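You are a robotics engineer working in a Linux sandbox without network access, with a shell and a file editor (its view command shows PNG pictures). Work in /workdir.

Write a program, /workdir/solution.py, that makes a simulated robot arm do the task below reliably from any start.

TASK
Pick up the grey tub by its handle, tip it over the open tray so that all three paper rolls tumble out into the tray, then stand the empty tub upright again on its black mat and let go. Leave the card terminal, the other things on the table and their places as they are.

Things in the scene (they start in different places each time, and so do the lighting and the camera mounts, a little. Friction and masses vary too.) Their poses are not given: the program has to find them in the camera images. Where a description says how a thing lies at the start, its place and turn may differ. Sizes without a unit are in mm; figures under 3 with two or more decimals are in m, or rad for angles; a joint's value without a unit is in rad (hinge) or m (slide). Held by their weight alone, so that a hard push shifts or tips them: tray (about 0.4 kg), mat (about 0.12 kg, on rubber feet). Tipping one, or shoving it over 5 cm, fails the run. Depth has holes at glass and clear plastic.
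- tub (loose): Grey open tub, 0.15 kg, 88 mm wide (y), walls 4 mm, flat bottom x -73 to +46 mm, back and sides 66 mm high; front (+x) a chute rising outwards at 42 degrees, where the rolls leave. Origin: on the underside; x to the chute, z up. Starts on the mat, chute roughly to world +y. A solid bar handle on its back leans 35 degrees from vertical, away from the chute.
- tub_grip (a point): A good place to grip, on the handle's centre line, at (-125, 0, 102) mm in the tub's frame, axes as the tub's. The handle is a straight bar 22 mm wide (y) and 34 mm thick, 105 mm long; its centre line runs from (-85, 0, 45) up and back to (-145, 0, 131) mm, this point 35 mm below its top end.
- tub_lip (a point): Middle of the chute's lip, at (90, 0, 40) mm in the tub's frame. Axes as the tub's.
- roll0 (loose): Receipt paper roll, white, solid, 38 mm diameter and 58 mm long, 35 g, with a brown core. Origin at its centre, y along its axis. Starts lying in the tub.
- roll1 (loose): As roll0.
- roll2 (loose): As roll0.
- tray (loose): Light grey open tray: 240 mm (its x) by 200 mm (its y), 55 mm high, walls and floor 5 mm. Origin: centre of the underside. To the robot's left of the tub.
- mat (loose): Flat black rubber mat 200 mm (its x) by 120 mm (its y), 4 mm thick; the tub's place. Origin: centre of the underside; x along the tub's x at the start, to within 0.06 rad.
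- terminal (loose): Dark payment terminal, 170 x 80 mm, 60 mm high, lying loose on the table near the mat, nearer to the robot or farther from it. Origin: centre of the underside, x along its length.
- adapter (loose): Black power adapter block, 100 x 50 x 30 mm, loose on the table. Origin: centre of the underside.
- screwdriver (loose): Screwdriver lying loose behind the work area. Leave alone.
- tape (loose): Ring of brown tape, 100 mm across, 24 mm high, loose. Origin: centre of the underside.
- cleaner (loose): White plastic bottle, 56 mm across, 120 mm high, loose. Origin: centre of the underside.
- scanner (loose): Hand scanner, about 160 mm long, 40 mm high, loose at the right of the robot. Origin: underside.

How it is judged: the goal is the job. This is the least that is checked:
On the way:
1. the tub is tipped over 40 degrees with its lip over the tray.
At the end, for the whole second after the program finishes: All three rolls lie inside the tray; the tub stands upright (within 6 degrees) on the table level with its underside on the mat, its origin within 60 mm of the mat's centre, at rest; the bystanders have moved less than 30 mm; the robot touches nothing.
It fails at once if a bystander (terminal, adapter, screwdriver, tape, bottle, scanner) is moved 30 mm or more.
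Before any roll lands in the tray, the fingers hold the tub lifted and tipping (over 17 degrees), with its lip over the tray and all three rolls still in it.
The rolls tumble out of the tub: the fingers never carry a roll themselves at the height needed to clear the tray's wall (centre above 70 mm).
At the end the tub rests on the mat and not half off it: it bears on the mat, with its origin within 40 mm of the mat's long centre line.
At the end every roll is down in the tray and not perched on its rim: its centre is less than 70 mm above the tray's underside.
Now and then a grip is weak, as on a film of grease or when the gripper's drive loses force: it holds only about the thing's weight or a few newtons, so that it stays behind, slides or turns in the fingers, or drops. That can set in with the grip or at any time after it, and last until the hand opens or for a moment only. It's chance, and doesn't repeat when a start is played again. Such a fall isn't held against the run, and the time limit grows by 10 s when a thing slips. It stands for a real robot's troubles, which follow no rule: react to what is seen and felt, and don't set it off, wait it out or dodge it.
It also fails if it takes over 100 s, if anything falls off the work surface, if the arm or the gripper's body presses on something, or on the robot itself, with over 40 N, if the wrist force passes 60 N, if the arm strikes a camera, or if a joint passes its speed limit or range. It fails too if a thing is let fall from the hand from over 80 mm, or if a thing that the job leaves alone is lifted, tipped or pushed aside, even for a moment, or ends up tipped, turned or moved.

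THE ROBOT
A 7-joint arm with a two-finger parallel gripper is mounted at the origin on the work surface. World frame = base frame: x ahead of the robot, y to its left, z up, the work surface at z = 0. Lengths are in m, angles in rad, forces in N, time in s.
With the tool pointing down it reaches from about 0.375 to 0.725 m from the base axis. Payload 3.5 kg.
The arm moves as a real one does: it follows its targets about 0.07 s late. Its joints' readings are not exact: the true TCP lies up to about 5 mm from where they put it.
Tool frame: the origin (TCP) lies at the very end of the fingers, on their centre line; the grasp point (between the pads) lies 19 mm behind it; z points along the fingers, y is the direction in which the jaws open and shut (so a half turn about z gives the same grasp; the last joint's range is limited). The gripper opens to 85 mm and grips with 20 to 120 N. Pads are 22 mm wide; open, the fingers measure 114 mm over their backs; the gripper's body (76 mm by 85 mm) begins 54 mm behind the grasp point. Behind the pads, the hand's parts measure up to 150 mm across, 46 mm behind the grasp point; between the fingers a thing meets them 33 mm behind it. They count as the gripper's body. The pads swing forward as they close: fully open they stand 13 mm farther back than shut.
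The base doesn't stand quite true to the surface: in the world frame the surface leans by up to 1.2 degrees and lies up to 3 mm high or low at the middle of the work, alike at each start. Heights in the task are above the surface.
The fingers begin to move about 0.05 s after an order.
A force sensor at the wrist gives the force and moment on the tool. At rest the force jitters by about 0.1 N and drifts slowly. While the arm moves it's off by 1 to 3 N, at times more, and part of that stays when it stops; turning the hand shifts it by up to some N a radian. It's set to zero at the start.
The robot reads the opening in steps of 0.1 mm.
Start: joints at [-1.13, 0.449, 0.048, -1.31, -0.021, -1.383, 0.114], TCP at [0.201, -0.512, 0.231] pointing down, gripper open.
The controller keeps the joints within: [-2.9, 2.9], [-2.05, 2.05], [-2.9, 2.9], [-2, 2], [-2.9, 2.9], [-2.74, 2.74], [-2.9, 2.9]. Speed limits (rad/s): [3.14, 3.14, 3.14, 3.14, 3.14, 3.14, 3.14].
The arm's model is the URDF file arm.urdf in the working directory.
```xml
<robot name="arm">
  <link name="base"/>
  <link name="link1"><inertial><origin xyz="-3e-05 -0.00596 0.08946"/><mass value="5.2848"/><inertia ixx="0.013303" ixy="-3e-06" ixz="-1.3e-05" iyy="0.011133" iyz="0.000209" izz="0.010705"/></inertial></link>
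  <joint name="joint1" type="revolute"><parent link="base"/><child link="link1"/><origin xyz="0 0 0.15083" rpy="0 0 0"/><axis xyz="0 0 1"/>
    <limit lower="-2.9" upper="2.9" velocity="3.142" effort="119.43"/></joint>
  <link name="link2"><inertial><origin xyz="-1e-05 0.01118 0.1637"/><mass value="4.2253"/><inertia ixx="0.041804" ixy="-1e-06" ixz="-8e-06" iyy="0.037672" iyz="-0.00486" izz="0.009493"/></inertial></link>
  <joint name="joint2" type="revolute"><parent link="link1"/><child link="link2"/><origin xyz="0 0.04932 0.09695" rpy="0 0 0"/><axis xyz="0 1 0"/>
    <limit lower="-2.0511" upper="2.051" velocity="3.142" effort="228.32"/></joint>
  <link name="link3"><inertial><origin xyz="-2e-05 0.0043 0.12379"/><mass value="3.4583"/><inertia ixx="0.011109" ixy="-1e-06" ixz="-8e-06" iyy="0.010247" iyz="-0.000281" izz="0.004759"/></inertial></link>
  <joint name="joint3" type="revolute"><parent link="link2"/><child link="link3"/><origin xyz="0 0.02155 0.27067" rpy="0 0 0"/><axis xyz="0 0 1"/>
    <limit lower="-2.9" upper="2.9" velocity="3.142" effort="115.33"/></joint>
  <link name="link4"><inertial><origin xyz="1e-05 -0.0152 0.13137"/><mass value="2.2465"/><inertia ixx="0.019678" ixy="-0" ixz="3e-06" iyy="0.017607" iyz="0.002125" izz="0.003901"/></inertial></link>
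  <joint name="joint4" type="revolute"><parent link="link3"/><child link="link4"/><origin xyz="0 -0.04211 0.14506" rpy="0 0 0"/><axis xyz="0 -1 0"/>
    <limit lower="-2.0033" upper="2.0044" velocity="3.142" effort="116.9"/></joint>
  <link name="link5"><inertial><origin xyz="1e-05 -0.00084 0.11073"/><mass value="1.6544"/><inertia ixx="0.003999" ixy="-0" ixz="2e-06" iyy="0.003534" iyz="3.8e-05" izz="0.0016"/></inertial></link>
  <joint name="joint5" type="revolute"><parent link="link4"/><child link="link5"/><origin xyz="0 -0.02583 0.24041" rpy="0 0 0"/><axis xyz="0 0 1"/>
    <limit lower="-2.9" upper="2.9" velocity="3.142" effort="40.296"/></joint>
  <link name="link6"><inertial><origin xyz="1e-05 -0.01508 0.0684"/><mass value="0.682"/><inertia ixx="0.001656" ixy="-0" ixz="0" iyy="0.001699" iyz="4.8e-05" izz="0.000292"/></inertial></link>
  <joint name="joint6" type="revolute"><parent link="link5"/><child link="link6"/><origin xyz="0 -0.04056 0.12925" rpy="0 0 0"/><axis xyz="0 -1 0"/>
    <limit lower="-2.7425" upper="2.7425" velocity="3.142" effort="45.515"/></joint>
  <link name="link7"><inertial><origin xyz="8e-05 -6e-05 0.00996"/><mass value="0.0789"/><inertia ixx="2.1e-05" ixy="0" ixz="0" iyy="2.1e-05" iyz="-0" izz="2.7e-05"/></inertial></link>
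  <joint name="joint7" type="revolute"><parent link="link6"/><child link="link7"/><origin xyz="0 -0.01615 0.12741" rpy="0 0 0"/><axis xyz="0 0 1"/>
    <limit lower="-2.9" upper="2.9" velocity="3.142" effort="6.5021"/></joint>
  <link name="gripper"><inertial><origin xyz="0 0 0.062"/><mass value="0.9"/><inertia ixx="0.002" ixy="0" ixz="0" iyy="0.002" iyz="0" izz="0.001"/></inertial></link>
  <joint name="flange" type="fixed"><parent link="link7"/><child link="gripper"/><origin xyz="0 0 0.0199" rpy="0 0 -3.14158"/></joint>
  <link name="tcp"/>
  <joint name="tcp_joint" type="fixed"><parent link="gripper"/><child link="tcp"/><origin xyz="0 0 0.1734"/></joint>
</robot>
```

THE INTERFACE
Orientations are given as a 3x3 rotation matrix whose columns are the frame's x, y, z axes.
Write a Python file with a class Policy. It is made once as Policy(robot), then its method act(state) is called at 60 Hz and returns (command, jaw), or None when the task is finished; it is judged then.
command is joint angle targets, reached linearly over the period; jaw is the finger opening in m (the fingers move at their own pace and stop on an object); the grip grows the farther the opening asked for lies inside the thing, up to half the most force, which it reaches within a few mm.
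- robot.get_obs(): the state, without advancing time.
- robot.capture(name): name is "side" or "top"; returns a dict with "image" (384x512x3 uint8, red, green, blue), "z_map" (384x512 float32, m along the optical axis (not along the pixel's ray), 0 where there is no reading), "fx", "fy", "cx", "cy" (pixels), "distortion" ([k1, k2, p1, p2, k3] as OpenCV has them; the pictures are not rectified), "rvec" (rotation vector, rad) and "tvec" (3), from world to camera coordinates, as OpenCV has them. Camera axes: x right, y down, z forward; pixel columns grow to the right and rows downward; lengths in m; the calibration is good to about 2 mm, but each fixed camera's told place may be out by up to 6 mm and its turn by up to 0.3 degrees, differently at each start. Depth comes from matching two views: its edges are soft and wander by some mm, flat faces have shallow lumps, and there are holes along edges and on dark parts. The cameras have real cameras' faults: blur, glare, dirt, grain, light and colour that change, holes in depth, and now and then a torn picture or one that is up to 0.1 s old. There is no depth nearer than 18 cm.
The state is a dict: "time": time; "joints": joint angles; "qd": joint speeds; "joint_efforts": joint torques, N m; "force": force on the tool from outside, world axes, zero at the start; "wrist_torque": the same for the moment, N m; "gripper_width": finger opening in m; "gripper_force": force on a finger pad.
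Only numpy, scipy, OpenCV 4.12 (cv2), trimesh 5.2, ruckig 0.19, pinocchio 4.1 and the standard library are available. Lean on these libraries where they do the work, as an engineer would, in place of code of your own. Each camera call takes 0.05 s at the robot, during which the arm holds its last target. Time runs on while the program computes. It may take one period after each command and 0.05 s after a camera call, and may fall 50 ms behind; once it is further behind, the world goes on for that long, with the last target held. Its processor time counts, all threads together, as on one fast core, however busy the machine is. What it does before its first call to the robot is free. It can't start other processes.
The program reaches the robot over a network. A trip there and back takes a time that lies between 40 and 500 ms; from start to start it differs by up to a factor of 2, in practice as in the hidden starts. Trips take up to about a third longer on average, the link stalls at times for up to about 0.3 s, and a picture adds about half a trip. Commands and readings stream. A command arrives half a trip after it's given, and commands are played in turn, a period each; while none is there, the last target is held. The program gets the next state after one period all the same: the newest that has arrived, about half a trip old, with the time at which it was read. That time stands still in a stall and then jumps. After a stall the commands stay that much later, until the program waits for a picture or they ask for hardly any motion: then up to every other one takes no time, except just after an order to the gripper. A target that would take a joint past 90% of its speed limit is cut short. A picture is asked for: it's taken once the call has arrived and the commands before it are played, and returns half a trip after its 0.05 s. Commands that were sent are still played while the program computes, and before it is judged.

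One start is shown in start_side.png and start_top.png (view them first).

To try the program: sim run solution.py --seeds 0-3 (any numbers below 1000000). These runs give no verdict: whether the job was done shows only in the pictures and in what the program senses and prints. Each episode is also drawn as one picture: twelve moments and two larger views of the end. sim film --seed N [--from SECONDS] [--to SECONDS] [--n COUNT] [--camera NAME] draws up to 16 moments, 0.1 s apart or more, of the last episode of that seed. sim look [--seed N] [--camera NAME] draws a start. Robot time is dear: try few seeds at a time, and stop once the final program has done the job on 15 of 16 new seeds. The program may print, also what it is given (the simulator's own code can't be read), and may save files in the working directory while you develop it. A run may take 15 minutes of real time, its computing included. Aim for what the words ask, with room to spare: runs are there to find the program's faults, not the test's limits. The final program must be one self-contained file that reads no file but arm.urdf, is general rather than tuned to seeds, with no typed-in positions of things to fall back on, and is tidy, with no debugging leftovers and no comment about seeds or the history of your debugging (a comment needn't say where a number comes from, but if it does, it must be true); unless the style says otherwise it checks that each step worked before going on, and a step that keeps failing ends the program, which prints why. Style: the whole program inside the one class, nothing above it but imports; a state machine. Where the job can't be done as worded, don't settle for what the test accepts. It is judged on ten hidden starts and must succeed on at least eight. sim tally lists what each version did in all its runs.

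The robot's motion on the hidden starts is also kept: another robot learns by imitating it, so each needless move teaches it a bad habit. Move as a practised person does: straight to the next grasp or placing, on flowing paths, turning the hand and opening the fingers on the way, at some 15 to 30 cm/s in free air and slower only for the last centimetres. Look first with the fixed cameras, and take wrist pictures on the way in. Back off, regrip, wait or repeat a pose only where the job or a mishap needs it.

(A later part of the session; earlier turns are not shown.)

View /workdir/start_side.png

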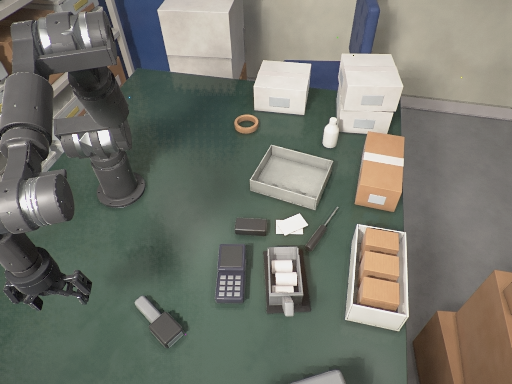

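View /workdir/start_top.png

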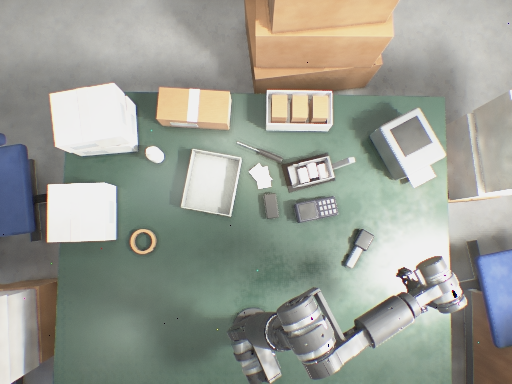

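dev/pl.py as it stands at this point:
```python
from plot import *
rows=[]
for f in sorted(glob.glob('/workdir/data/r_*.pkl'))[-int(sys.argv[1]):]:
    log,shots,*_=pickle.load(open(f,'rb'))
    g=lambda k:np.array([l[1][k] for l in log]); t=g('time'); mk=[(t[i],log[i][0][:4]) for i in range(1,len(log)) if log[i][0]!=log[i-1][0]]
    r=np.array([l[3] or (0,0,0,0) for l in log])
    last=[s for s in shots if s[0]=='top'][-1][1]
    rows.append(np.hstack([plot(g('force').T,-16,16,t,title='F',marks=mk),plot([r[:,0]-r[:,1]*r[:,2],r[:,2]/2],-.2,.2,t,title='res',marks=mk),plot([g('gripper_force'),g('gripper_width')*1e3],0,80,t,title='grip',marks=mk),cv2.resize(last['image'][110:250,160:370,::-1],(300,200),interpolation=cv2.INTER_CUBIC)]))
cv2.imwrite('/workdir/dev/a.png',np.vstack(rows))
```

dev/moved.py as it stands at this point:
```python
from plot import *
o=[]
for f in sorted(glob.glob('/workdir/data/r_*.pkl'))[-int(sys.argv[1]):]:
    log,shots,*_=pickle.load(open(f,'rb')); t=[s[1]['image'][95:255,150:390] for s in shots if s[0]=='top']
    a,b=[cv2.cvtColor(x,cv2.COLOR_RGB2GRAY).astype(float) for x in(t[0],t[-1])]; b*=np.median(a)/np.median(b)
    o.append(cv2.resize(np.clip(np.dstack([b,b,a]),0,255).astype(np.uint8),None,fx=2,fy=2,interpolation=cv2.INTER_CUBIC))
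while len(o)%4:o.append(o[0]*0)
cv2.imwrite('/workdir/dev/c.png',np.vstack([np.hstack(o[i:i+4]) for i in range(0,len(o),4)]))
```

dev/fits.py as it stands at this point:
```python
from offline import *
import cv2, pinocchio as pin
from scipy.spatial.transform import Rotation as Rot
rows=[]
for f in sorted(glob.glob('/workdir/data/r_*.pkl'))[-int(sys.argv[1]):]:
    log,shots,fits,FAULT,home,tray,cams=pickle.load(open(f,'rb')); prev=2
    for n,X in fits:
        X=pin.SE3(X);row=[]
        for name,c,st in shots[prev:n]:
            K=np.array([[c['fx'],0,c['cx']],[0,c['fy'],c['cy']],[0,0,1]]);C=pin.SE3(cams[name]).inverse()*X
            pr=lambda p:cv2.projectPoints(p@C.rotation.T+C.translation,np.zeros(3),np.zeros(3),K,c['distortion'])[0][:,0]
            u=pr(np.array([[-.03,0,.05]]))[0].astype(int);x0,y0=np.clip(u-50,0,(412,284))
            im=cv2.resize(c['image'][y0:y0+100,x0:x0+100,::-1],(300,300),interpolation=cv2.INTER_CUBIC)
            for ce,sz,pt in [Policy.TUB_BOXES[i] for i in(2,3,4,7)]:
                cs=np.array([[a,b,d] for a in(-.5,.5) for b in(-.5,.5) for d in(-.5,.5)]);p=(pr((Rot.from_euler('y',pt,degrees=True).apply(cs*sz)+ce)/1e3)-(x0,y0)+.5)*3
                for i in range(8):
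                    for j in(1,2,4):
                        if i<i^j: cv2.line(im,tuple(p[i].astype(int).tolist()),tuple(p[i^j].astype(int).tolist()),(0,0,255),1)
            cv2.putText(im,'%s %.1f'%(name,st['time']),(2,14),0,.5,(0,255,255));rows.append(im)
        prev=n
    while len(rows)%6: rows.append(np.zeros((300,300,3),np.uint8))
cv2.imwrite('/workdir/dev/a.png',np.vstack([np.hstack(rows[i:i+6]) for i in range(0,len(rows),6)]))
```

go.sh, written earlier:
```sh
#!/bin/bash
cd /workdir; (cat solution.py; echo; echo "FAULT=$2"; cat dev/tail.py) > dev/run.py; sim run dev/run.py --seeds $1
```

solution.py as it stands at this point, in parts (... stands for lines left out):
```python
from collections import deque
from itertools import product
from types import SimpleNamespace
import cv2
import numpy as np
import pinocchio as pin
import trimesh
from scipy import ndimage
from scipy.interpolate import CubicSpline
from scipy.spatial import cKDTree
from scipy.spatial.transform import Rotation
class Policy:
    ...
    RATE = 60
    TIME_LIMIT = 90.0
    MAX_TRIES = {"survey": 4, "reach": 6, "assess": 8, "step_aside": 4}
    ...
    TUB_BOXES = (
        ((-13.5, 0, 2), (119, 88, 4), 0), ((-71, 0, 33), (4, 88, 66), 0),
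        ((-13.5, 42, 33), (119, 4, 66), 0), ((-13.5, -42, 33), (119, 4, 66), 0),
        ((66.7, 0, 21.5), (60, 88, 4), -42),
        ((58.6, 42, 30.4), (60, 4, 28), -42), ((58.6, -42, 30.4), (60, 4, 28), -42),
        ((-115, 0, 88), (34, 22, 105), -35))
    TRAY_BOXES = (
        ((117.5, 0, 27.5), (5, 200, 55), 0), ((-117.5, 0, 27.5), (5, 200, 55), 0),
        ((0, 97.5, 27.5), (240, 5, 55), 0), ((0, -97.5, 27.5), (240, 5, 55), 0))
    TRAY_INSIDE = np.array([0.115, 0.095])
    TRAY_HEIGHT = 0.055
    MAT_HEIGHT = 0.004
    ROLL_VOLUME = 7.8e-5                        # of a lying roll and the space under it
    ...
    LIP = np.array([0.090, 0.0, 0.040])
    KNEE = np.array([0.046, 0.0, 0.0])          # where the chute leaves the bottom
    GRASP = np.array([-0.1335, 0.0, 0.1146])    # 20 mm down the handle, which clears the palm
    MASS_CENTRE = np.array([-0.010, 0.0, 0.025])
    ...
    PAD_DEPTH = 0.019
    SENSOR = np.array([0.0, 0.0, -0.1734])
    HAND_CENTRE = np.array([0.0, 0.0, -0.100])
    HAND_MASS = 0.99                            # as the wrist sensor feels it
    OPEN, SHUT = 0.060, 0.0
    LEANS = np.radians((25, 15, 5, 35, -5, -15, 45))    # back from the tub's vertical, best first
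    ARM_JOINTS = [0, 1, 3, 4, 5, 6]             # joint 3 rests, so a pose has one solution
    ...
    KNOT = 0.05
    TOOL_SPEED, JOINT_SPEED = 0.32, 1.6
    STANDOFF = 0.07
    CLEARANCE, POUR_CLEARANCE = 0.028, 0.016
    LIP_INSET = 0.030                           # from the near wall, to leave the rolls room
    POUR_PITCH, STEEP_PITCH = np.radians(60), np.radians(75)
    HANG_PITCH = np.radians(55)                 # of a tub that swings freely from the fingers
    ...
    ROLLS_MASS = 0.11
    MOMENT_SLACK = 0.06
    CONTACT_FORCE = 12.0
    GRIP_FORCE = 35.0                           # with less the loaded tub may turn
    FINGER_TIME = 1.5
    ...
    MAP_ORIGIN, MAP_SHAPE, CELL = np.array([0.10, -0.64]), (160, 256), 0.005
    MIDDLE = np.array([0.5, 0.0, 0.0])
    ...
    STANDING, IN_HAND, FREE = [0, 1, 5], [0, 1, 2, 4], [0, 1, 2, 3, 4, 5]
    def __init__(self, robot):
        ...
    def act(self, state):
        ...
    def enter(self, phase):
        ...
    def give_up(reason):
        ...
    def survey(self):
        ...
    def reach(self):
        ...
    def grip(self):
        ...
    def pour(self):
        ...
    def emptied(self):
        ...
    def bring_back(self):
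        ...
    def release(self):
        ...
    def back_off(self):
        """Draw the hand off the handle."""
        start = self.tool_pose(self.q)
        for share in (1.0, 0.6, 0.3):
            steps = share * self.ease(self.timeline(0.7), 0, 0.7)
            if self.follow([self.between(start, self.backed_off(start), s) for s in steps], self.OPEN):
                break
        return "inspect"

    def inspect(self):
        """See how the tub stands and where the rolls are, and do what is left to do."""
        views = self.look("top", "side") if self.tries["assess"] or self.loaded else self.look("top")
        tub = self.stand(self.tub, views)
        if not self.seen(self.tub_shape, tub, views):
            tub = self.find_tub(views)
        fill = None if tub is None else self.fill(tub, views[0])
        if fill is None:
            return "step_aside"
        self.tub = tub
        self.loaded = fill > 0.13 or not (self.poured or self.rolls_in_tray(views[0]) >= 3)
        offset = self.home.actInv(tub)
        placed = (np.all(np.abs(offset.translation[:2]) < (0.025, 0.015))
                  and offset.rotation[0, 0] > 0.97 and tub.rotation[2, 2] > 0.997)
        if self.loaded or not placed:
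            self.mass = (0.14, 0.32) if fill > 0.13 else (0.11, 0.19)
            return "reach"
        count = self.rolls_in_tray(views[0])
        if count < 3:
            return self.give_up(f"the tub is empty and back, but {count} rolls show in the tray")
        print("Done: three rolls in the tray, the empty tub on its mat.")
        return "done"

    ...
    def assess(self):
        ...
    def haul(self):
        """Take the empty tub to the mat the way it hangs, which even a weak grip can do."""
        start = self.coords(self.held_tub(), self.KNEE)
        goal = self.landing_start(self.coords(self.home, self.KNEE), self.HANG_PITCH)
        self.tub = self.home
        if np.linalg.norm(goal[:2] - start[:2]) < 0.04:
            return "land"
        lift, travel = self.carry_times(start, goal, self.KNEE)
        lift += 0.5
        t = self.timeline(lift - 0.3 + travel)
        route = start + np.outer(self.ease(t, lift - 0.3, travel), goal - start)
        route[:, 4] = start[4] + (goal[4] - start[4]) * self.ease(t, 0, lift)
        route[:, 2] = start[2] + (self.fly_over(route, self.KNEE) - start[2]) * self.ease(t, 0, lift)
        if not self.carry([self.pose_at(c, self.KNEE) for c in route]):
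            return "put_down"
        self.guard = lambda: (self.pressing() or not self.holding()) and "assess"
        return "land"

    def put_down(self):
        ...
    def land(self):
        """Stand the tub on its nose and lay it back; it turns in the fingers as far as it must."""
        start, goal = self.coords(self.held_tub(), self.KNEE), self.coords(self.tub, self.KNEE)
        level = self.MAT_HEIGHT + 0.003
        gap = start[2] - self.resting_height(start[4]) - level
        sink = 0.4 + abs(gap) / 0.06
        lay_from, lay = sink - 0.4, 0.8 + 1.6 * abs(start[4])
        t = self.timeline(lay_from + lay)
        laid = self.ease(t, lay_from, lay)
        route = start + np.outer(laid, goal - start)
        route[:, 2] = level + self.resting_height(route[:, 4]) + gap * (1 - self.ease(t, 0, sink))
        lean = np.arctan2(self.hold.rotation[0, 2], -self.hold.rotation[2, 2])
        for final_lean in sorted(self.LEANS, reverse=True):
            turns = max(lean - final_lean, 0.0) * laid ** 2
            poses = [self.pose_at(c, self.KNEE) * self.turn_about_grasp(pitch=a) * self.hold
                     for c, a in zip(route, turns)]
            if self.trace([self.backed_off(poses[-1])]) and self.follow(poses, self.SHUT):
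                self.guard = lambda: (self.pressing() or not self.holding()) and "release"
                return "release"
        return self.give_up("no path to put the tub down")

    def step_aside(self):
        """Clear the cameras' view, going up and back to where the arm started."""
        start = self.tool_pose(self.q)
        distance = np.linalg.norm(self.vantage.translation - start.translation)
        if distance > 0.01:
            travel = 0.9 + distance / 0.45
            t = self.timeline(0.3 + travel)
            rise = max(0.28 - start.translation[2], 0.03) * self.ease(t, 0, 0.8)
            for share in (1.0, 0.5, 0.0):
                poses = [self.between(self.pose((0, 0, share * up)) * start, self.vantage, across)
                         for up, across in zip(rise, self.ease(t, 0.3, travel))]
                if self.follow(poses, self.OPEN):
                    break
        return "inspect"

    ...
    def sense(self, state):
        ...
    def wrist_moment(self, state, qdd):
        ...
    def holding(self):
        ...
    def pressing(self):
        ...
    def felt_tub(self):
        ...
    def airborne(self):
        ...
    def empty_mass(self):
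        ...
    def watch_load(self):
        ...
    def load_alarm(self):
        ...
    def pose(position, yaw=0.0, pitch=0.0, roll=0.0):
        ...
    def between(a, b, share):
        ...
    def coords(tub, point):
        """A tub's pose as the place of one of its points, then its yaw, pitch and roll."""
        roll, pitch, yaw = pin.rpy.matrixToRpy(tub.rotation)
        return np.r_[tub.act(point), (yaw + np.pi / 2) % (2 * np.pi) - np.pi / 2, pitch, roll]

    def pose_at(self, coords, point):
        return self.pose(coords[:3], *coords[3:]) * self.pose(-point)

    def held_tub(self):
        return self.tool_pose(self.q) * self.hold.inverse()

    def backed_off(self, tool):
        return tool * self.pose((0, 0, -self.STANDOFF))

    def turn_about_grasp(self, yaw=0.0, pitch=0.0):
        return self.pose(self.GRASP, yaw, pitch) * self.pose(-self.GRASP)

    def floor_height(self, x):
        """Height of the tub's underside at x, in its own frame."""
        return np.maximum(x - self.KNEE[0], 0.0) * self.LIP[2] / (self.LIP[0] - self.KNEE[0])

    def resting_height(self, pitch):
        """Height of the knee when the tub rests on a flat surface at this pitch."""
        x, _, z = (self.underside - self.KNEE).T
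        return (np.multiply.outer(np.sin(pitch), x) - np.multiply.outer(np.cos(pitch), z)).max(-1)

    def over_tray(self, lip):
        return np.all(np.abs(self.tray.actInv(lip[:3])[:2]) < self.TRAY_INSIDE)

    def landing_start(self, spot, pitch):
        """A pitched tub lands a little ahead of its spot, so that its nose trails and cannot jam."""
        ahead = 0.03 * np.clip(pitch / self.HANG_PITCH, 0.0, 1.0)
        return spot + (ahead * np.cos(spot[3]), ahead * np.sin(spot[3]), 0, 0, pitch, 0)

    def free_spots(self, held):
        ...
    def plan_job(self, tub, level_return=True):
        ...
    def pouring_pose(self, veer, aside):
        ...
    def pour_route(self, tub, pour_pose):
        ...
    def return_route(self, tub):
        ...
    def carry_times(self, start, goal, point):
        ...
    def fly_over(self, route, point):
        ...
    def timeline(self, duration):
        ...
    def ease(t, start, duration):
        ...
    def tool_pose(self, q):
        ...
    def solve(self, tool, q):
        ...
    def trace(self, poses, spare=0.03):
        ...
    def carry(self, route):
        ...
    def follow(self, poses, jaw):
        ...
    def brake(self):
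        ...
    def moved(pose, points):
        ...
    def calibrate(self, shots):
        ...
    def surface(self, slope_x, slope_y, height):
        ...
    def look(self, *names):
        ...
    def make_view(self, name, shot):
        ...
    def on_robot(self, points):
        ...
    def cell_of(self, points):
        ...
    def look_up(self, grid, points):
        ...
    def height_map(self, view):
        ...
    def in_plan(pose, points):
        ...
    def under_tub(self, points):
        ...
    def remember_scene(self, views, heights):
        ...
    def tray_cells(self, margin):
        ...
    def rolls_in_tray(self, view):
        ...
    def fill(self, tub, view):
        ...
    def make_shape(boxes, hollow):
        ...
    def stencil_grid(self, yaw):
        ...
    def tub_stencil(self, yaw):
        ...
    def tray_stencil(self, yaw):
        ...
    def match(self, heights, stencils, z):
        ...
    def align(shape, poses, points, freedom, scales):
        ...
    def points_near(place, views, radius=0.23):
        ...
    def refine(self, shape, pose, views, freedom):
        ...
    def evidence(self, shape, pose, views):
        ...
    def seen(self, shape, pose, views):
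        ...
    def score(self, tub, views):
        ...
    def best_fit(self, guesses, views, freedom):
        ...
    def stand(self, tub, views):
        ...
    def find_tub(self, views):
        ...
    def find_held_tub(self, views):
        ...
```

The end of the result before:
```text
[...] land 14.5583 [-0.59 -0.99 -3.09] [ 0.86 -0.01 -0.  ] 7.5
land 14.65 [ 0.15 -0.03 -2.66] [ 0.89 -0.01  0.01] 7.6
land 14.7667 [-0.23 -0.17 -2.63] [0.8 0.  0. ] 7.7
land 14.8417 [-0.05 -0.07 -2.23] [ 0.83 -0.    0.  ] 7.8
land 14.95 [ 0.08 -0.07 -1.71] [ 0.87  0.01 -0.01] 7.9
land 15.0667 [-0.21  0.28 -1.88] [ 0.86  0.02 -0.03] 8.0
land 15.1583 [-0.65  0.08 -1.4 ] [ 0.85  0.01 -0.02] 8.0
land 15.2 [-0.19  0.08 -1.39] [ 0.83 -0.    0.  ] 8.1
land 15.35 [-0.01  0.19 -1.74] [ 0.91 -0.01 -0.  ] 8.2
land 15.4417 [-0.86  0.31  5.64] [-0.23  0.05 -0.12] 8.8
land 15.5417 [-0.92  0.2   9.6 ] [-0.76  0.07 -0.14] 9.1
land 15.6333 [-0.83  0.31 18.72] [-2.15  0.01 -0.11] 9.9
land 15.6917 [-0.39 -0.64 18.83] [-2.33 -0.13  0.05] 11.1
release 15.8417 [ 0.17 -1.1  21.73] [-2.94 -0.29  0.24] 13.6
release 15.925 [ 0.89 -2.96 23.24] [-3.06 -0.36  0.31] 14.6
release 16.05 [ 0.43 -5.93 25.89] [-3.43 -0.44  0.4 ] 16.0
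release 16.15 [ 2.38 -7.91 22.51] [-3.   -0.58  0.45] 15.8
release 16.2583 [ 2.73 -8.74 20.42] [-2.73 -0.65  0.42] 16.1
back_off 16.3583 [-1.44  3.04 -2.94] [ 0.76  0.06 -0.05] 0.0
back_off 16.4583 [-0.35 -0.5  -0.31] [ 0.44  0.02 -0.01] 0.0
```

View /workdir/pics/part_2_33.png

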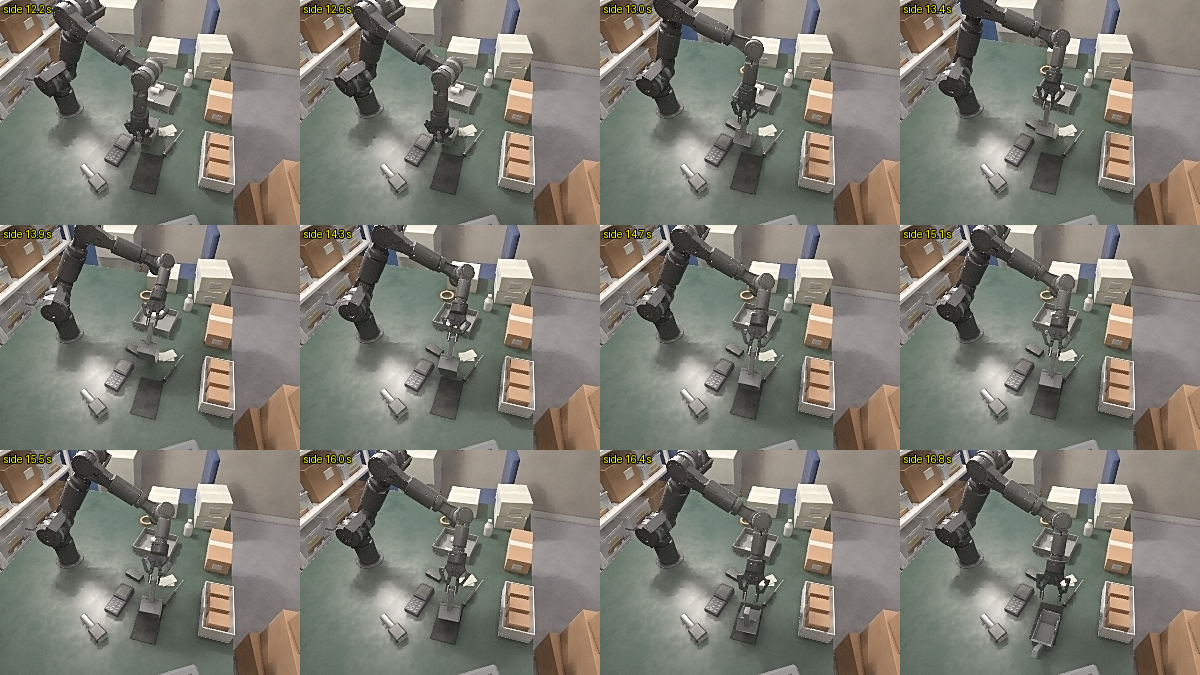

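```bash
cd /workdir; python3 - <<'E'
s=open('solution.py').read()
def sub(a,b,new):
    global s
    i=s.index(a);j=s.index(b,i);s=s[:i]+new+s[j:]
def rep(a,b,n=1):
    global s
    assert s.count(a)==n,(a,s.count(a)); s=s.replace(a,b)
rep('''and "assess"
        return "land"
''','''and "assess"
        return "assess"
''')
rep("start[:2]) < 0.04:","start[:2]) < 0.06:")
rep("ahead = 0.03 *","ahead = 0.035 *")
sub("        level = self.MAT_HEIGHT + 0.003","        sink =","        gap = start[2] - self.landing_height(start[4])\n")
rep("level + self.resting_height(route[:, 4]) + gap","self.landing_height(route[:, 4]) + gap")
sub("    def resting_height","    def over_tray",'''    def landing_height(self, pitch):
        """Height of the knee with the tub just clear of the mat; more so the steeper it stands."""
        x, _, z = (self.underside - self.KNEE).T
        resting = (np.multiply.outer(np.sin(pitch), x) - np.multiply.outer(np.cos(pitch), z)).max(-1)
        return resting + self.MAT_HEIGHT + np.interp(pitch, (0, self.HANG_PITCH), (0.003, 0.011))

''')
sub("        fill = None if tub is None","        offset = self.home",'''        fill = None if tub is None else self.fill(tub, views[0])
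        if fill is None:
            return "step_aside"
        self.tub, self.loaded, count = tub, fill > 0.13, self.rolls_in_tray(views[0])
        if not self.loaded and count < 3 and not self.stands_aside():
            return "step_aside"
''')
rep('''(0.14, 0.32) if fill > 0.13 else''','''(0.14, 0.32) if self.loaded else''')
rep('''        count = self.rolls_in_tray(views[0])
        if count < 3:''','''        if count < 3:''')
rep('''        start = self.tool_pose(self.q)
        distance = np.linalg.norm(self.vantage.translation - start.translation)
        if distance > 0.01:
            travel = 0.9 + distance / 0.45
''','''        if not self.stands_aside():
            start = self.tool_pose(self.q)
            travel = 0.9 + np.linalg.norm(self.vantage.translation - start.translation) / 0.45
''')
rep('''    def held_tub(self):''','''    def stands_aside(self):
        return np.linalg.norm(self.tool_pose(self.q).translation - self.vantage.translation) < 0.01

    def held_tub(self):''')
open('solution.py','w').write(s)
E
dev/go.sh 37 "('pour',2.15,99,-14)"; dev/go.sh 38 "('bring_back',0.1,99,-7)"; dev/go.sh 39 "('bring_back',0.9,0.12,22.15)";  dev/go.sh 40 "('pour',1.0,0.1,22.15)"; cd dev; python3 pl.py 4; cp a.png b.png; python3 moved.py 4; cd ..; python3 dev/fits.py 4
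```

View /workdir/dev/b.png

View /workdir/dev/a.png

View /workdir/dev/c.png

```text
seed 37: ran (24.03 s, 1.02 s of it while the program computed)
  peaks (forces smoothed over 0.04 s; joint_speed as a share of its limit): {'wrist_N': 13.18, 'joint_speed': 0.28}
  printed:
      0.00 survey
      0.00 reach
      3.42 grip
      4.15 pour
      fault on 6.25
      8.05 emptied
      8.05 bring_back
      9.33 assess
    The tub is pitched 42 degrees; the grip is loose.
      10.46 haul
      12.74 assess
    The tub is pitched 58 degrees; the grip is loose.
      13.80 haul
      13.80 land
      16.55 release
      17.05 back_off
      17.75 inspect
        tub [-0.007  0.001  0.     0.011 -0.     0.   ] False
      18.87 step_aside
      21.32 inspect
    Stopped: the tub is empty and back, but 1 rolls show in the tray
        tub [-0.007  0.002  0.     0.008 -0.     0.   ] False
seed 37 drawn, picture: /workdir/pics/film_48_37.png
1 run
seed 38: stopped at 4.59 s: the program stopped with an error, or used up its computing time (4.59 s, 0.42 s of it while the program computed)
  peaks (forces smoothed over 0.04 s; joint_speed as a share of its limit): {'wrist_N': 0.03, 'joint_speed': 0.0}
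  printed:
    Traceback (most recent call last):
      File "/workdir/dev/run.py", line 903, in act
        if c is None: pickle.dump((s.log,s.robot.shots,s.fits,FAULT,s.home.homogeneous,s.tray.homogeneous,{k:v.pose.homogeneous for k,v in s.cameras.items()}),open('/workdir/data/r_%d.pkl'%time.time_ns(),'wb'))
                                                                    ^^^^^^^^^^^^^^^^^^
    AttributeError: 'NoneType' object has no attribute 'homogeneous'
      0.00 survey
    The cameras do not both show the tub and the tray.
    The cameras do not both show the tub and the tray.
    The cameras do not both show the tub and the tray.
    The cameras do not both show the tub and the tray.
    Stopped: the step 'survey' was needed too often
1 run
seed 39: ran (23.98 s, 1.35 s of it while the program computed)
  peaks (forces smoothed over 0.04 s; joint_speed as a share of its limit): {'wrist_N': 8.69, 'joint_speed': 0.39}
  printed:
      0.00 survey
      0.00 reach
      2.70 grip
      3.27 pour
      7.20 emptied
      7.20 bring_back
      fault on 8.09
      8.87 assess
    The tub has left the fingers.
      9.95 step_aside
      12.26 inspect
        tub [ 0.283 -0.105 -0.004  0.067 -0.     0.   ] False
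      13.19 reach
      16.62 grip
      17.28 bring_back
      19.98 release
      20.52 back_off
      21.22 inspect
    Done: three rolls in the tray, the empty tub on its mat.
        tub [ 0.003 -0.     0.     0.008 -0.     0.   ] False
seed 39 drawn, picture: /workdir/pics/film_50_39.png
1 run
seed 40: ran (15.77 s, 0.6 s of it while the program computed)
  peaks (forces smoothed over 0.04 s; joint_speed as a share of its limit): {'wrist_N': 6.47, 'joint_speed': 0.43}
  printed:
      0.00 survey
      0.00 reach
      3.04 grip
      3.67 pour
      fault on 4.71
      5.37 assess
    The tub is pitched 16 degrees; the grip is firm.
      6.33 pour
      9.74 emptied
      9.74 bring_back
      12.84 release
      13.26 back_off
      13.26 inspect
    Done: three rolls in the tray, the empty tub on its mat.
        tub [-0.001  0.001  0.    -0.004  0.     0.   ] False
seed 40 drawn, picture: /workdir/pics/film_51_40.png
1 run
```

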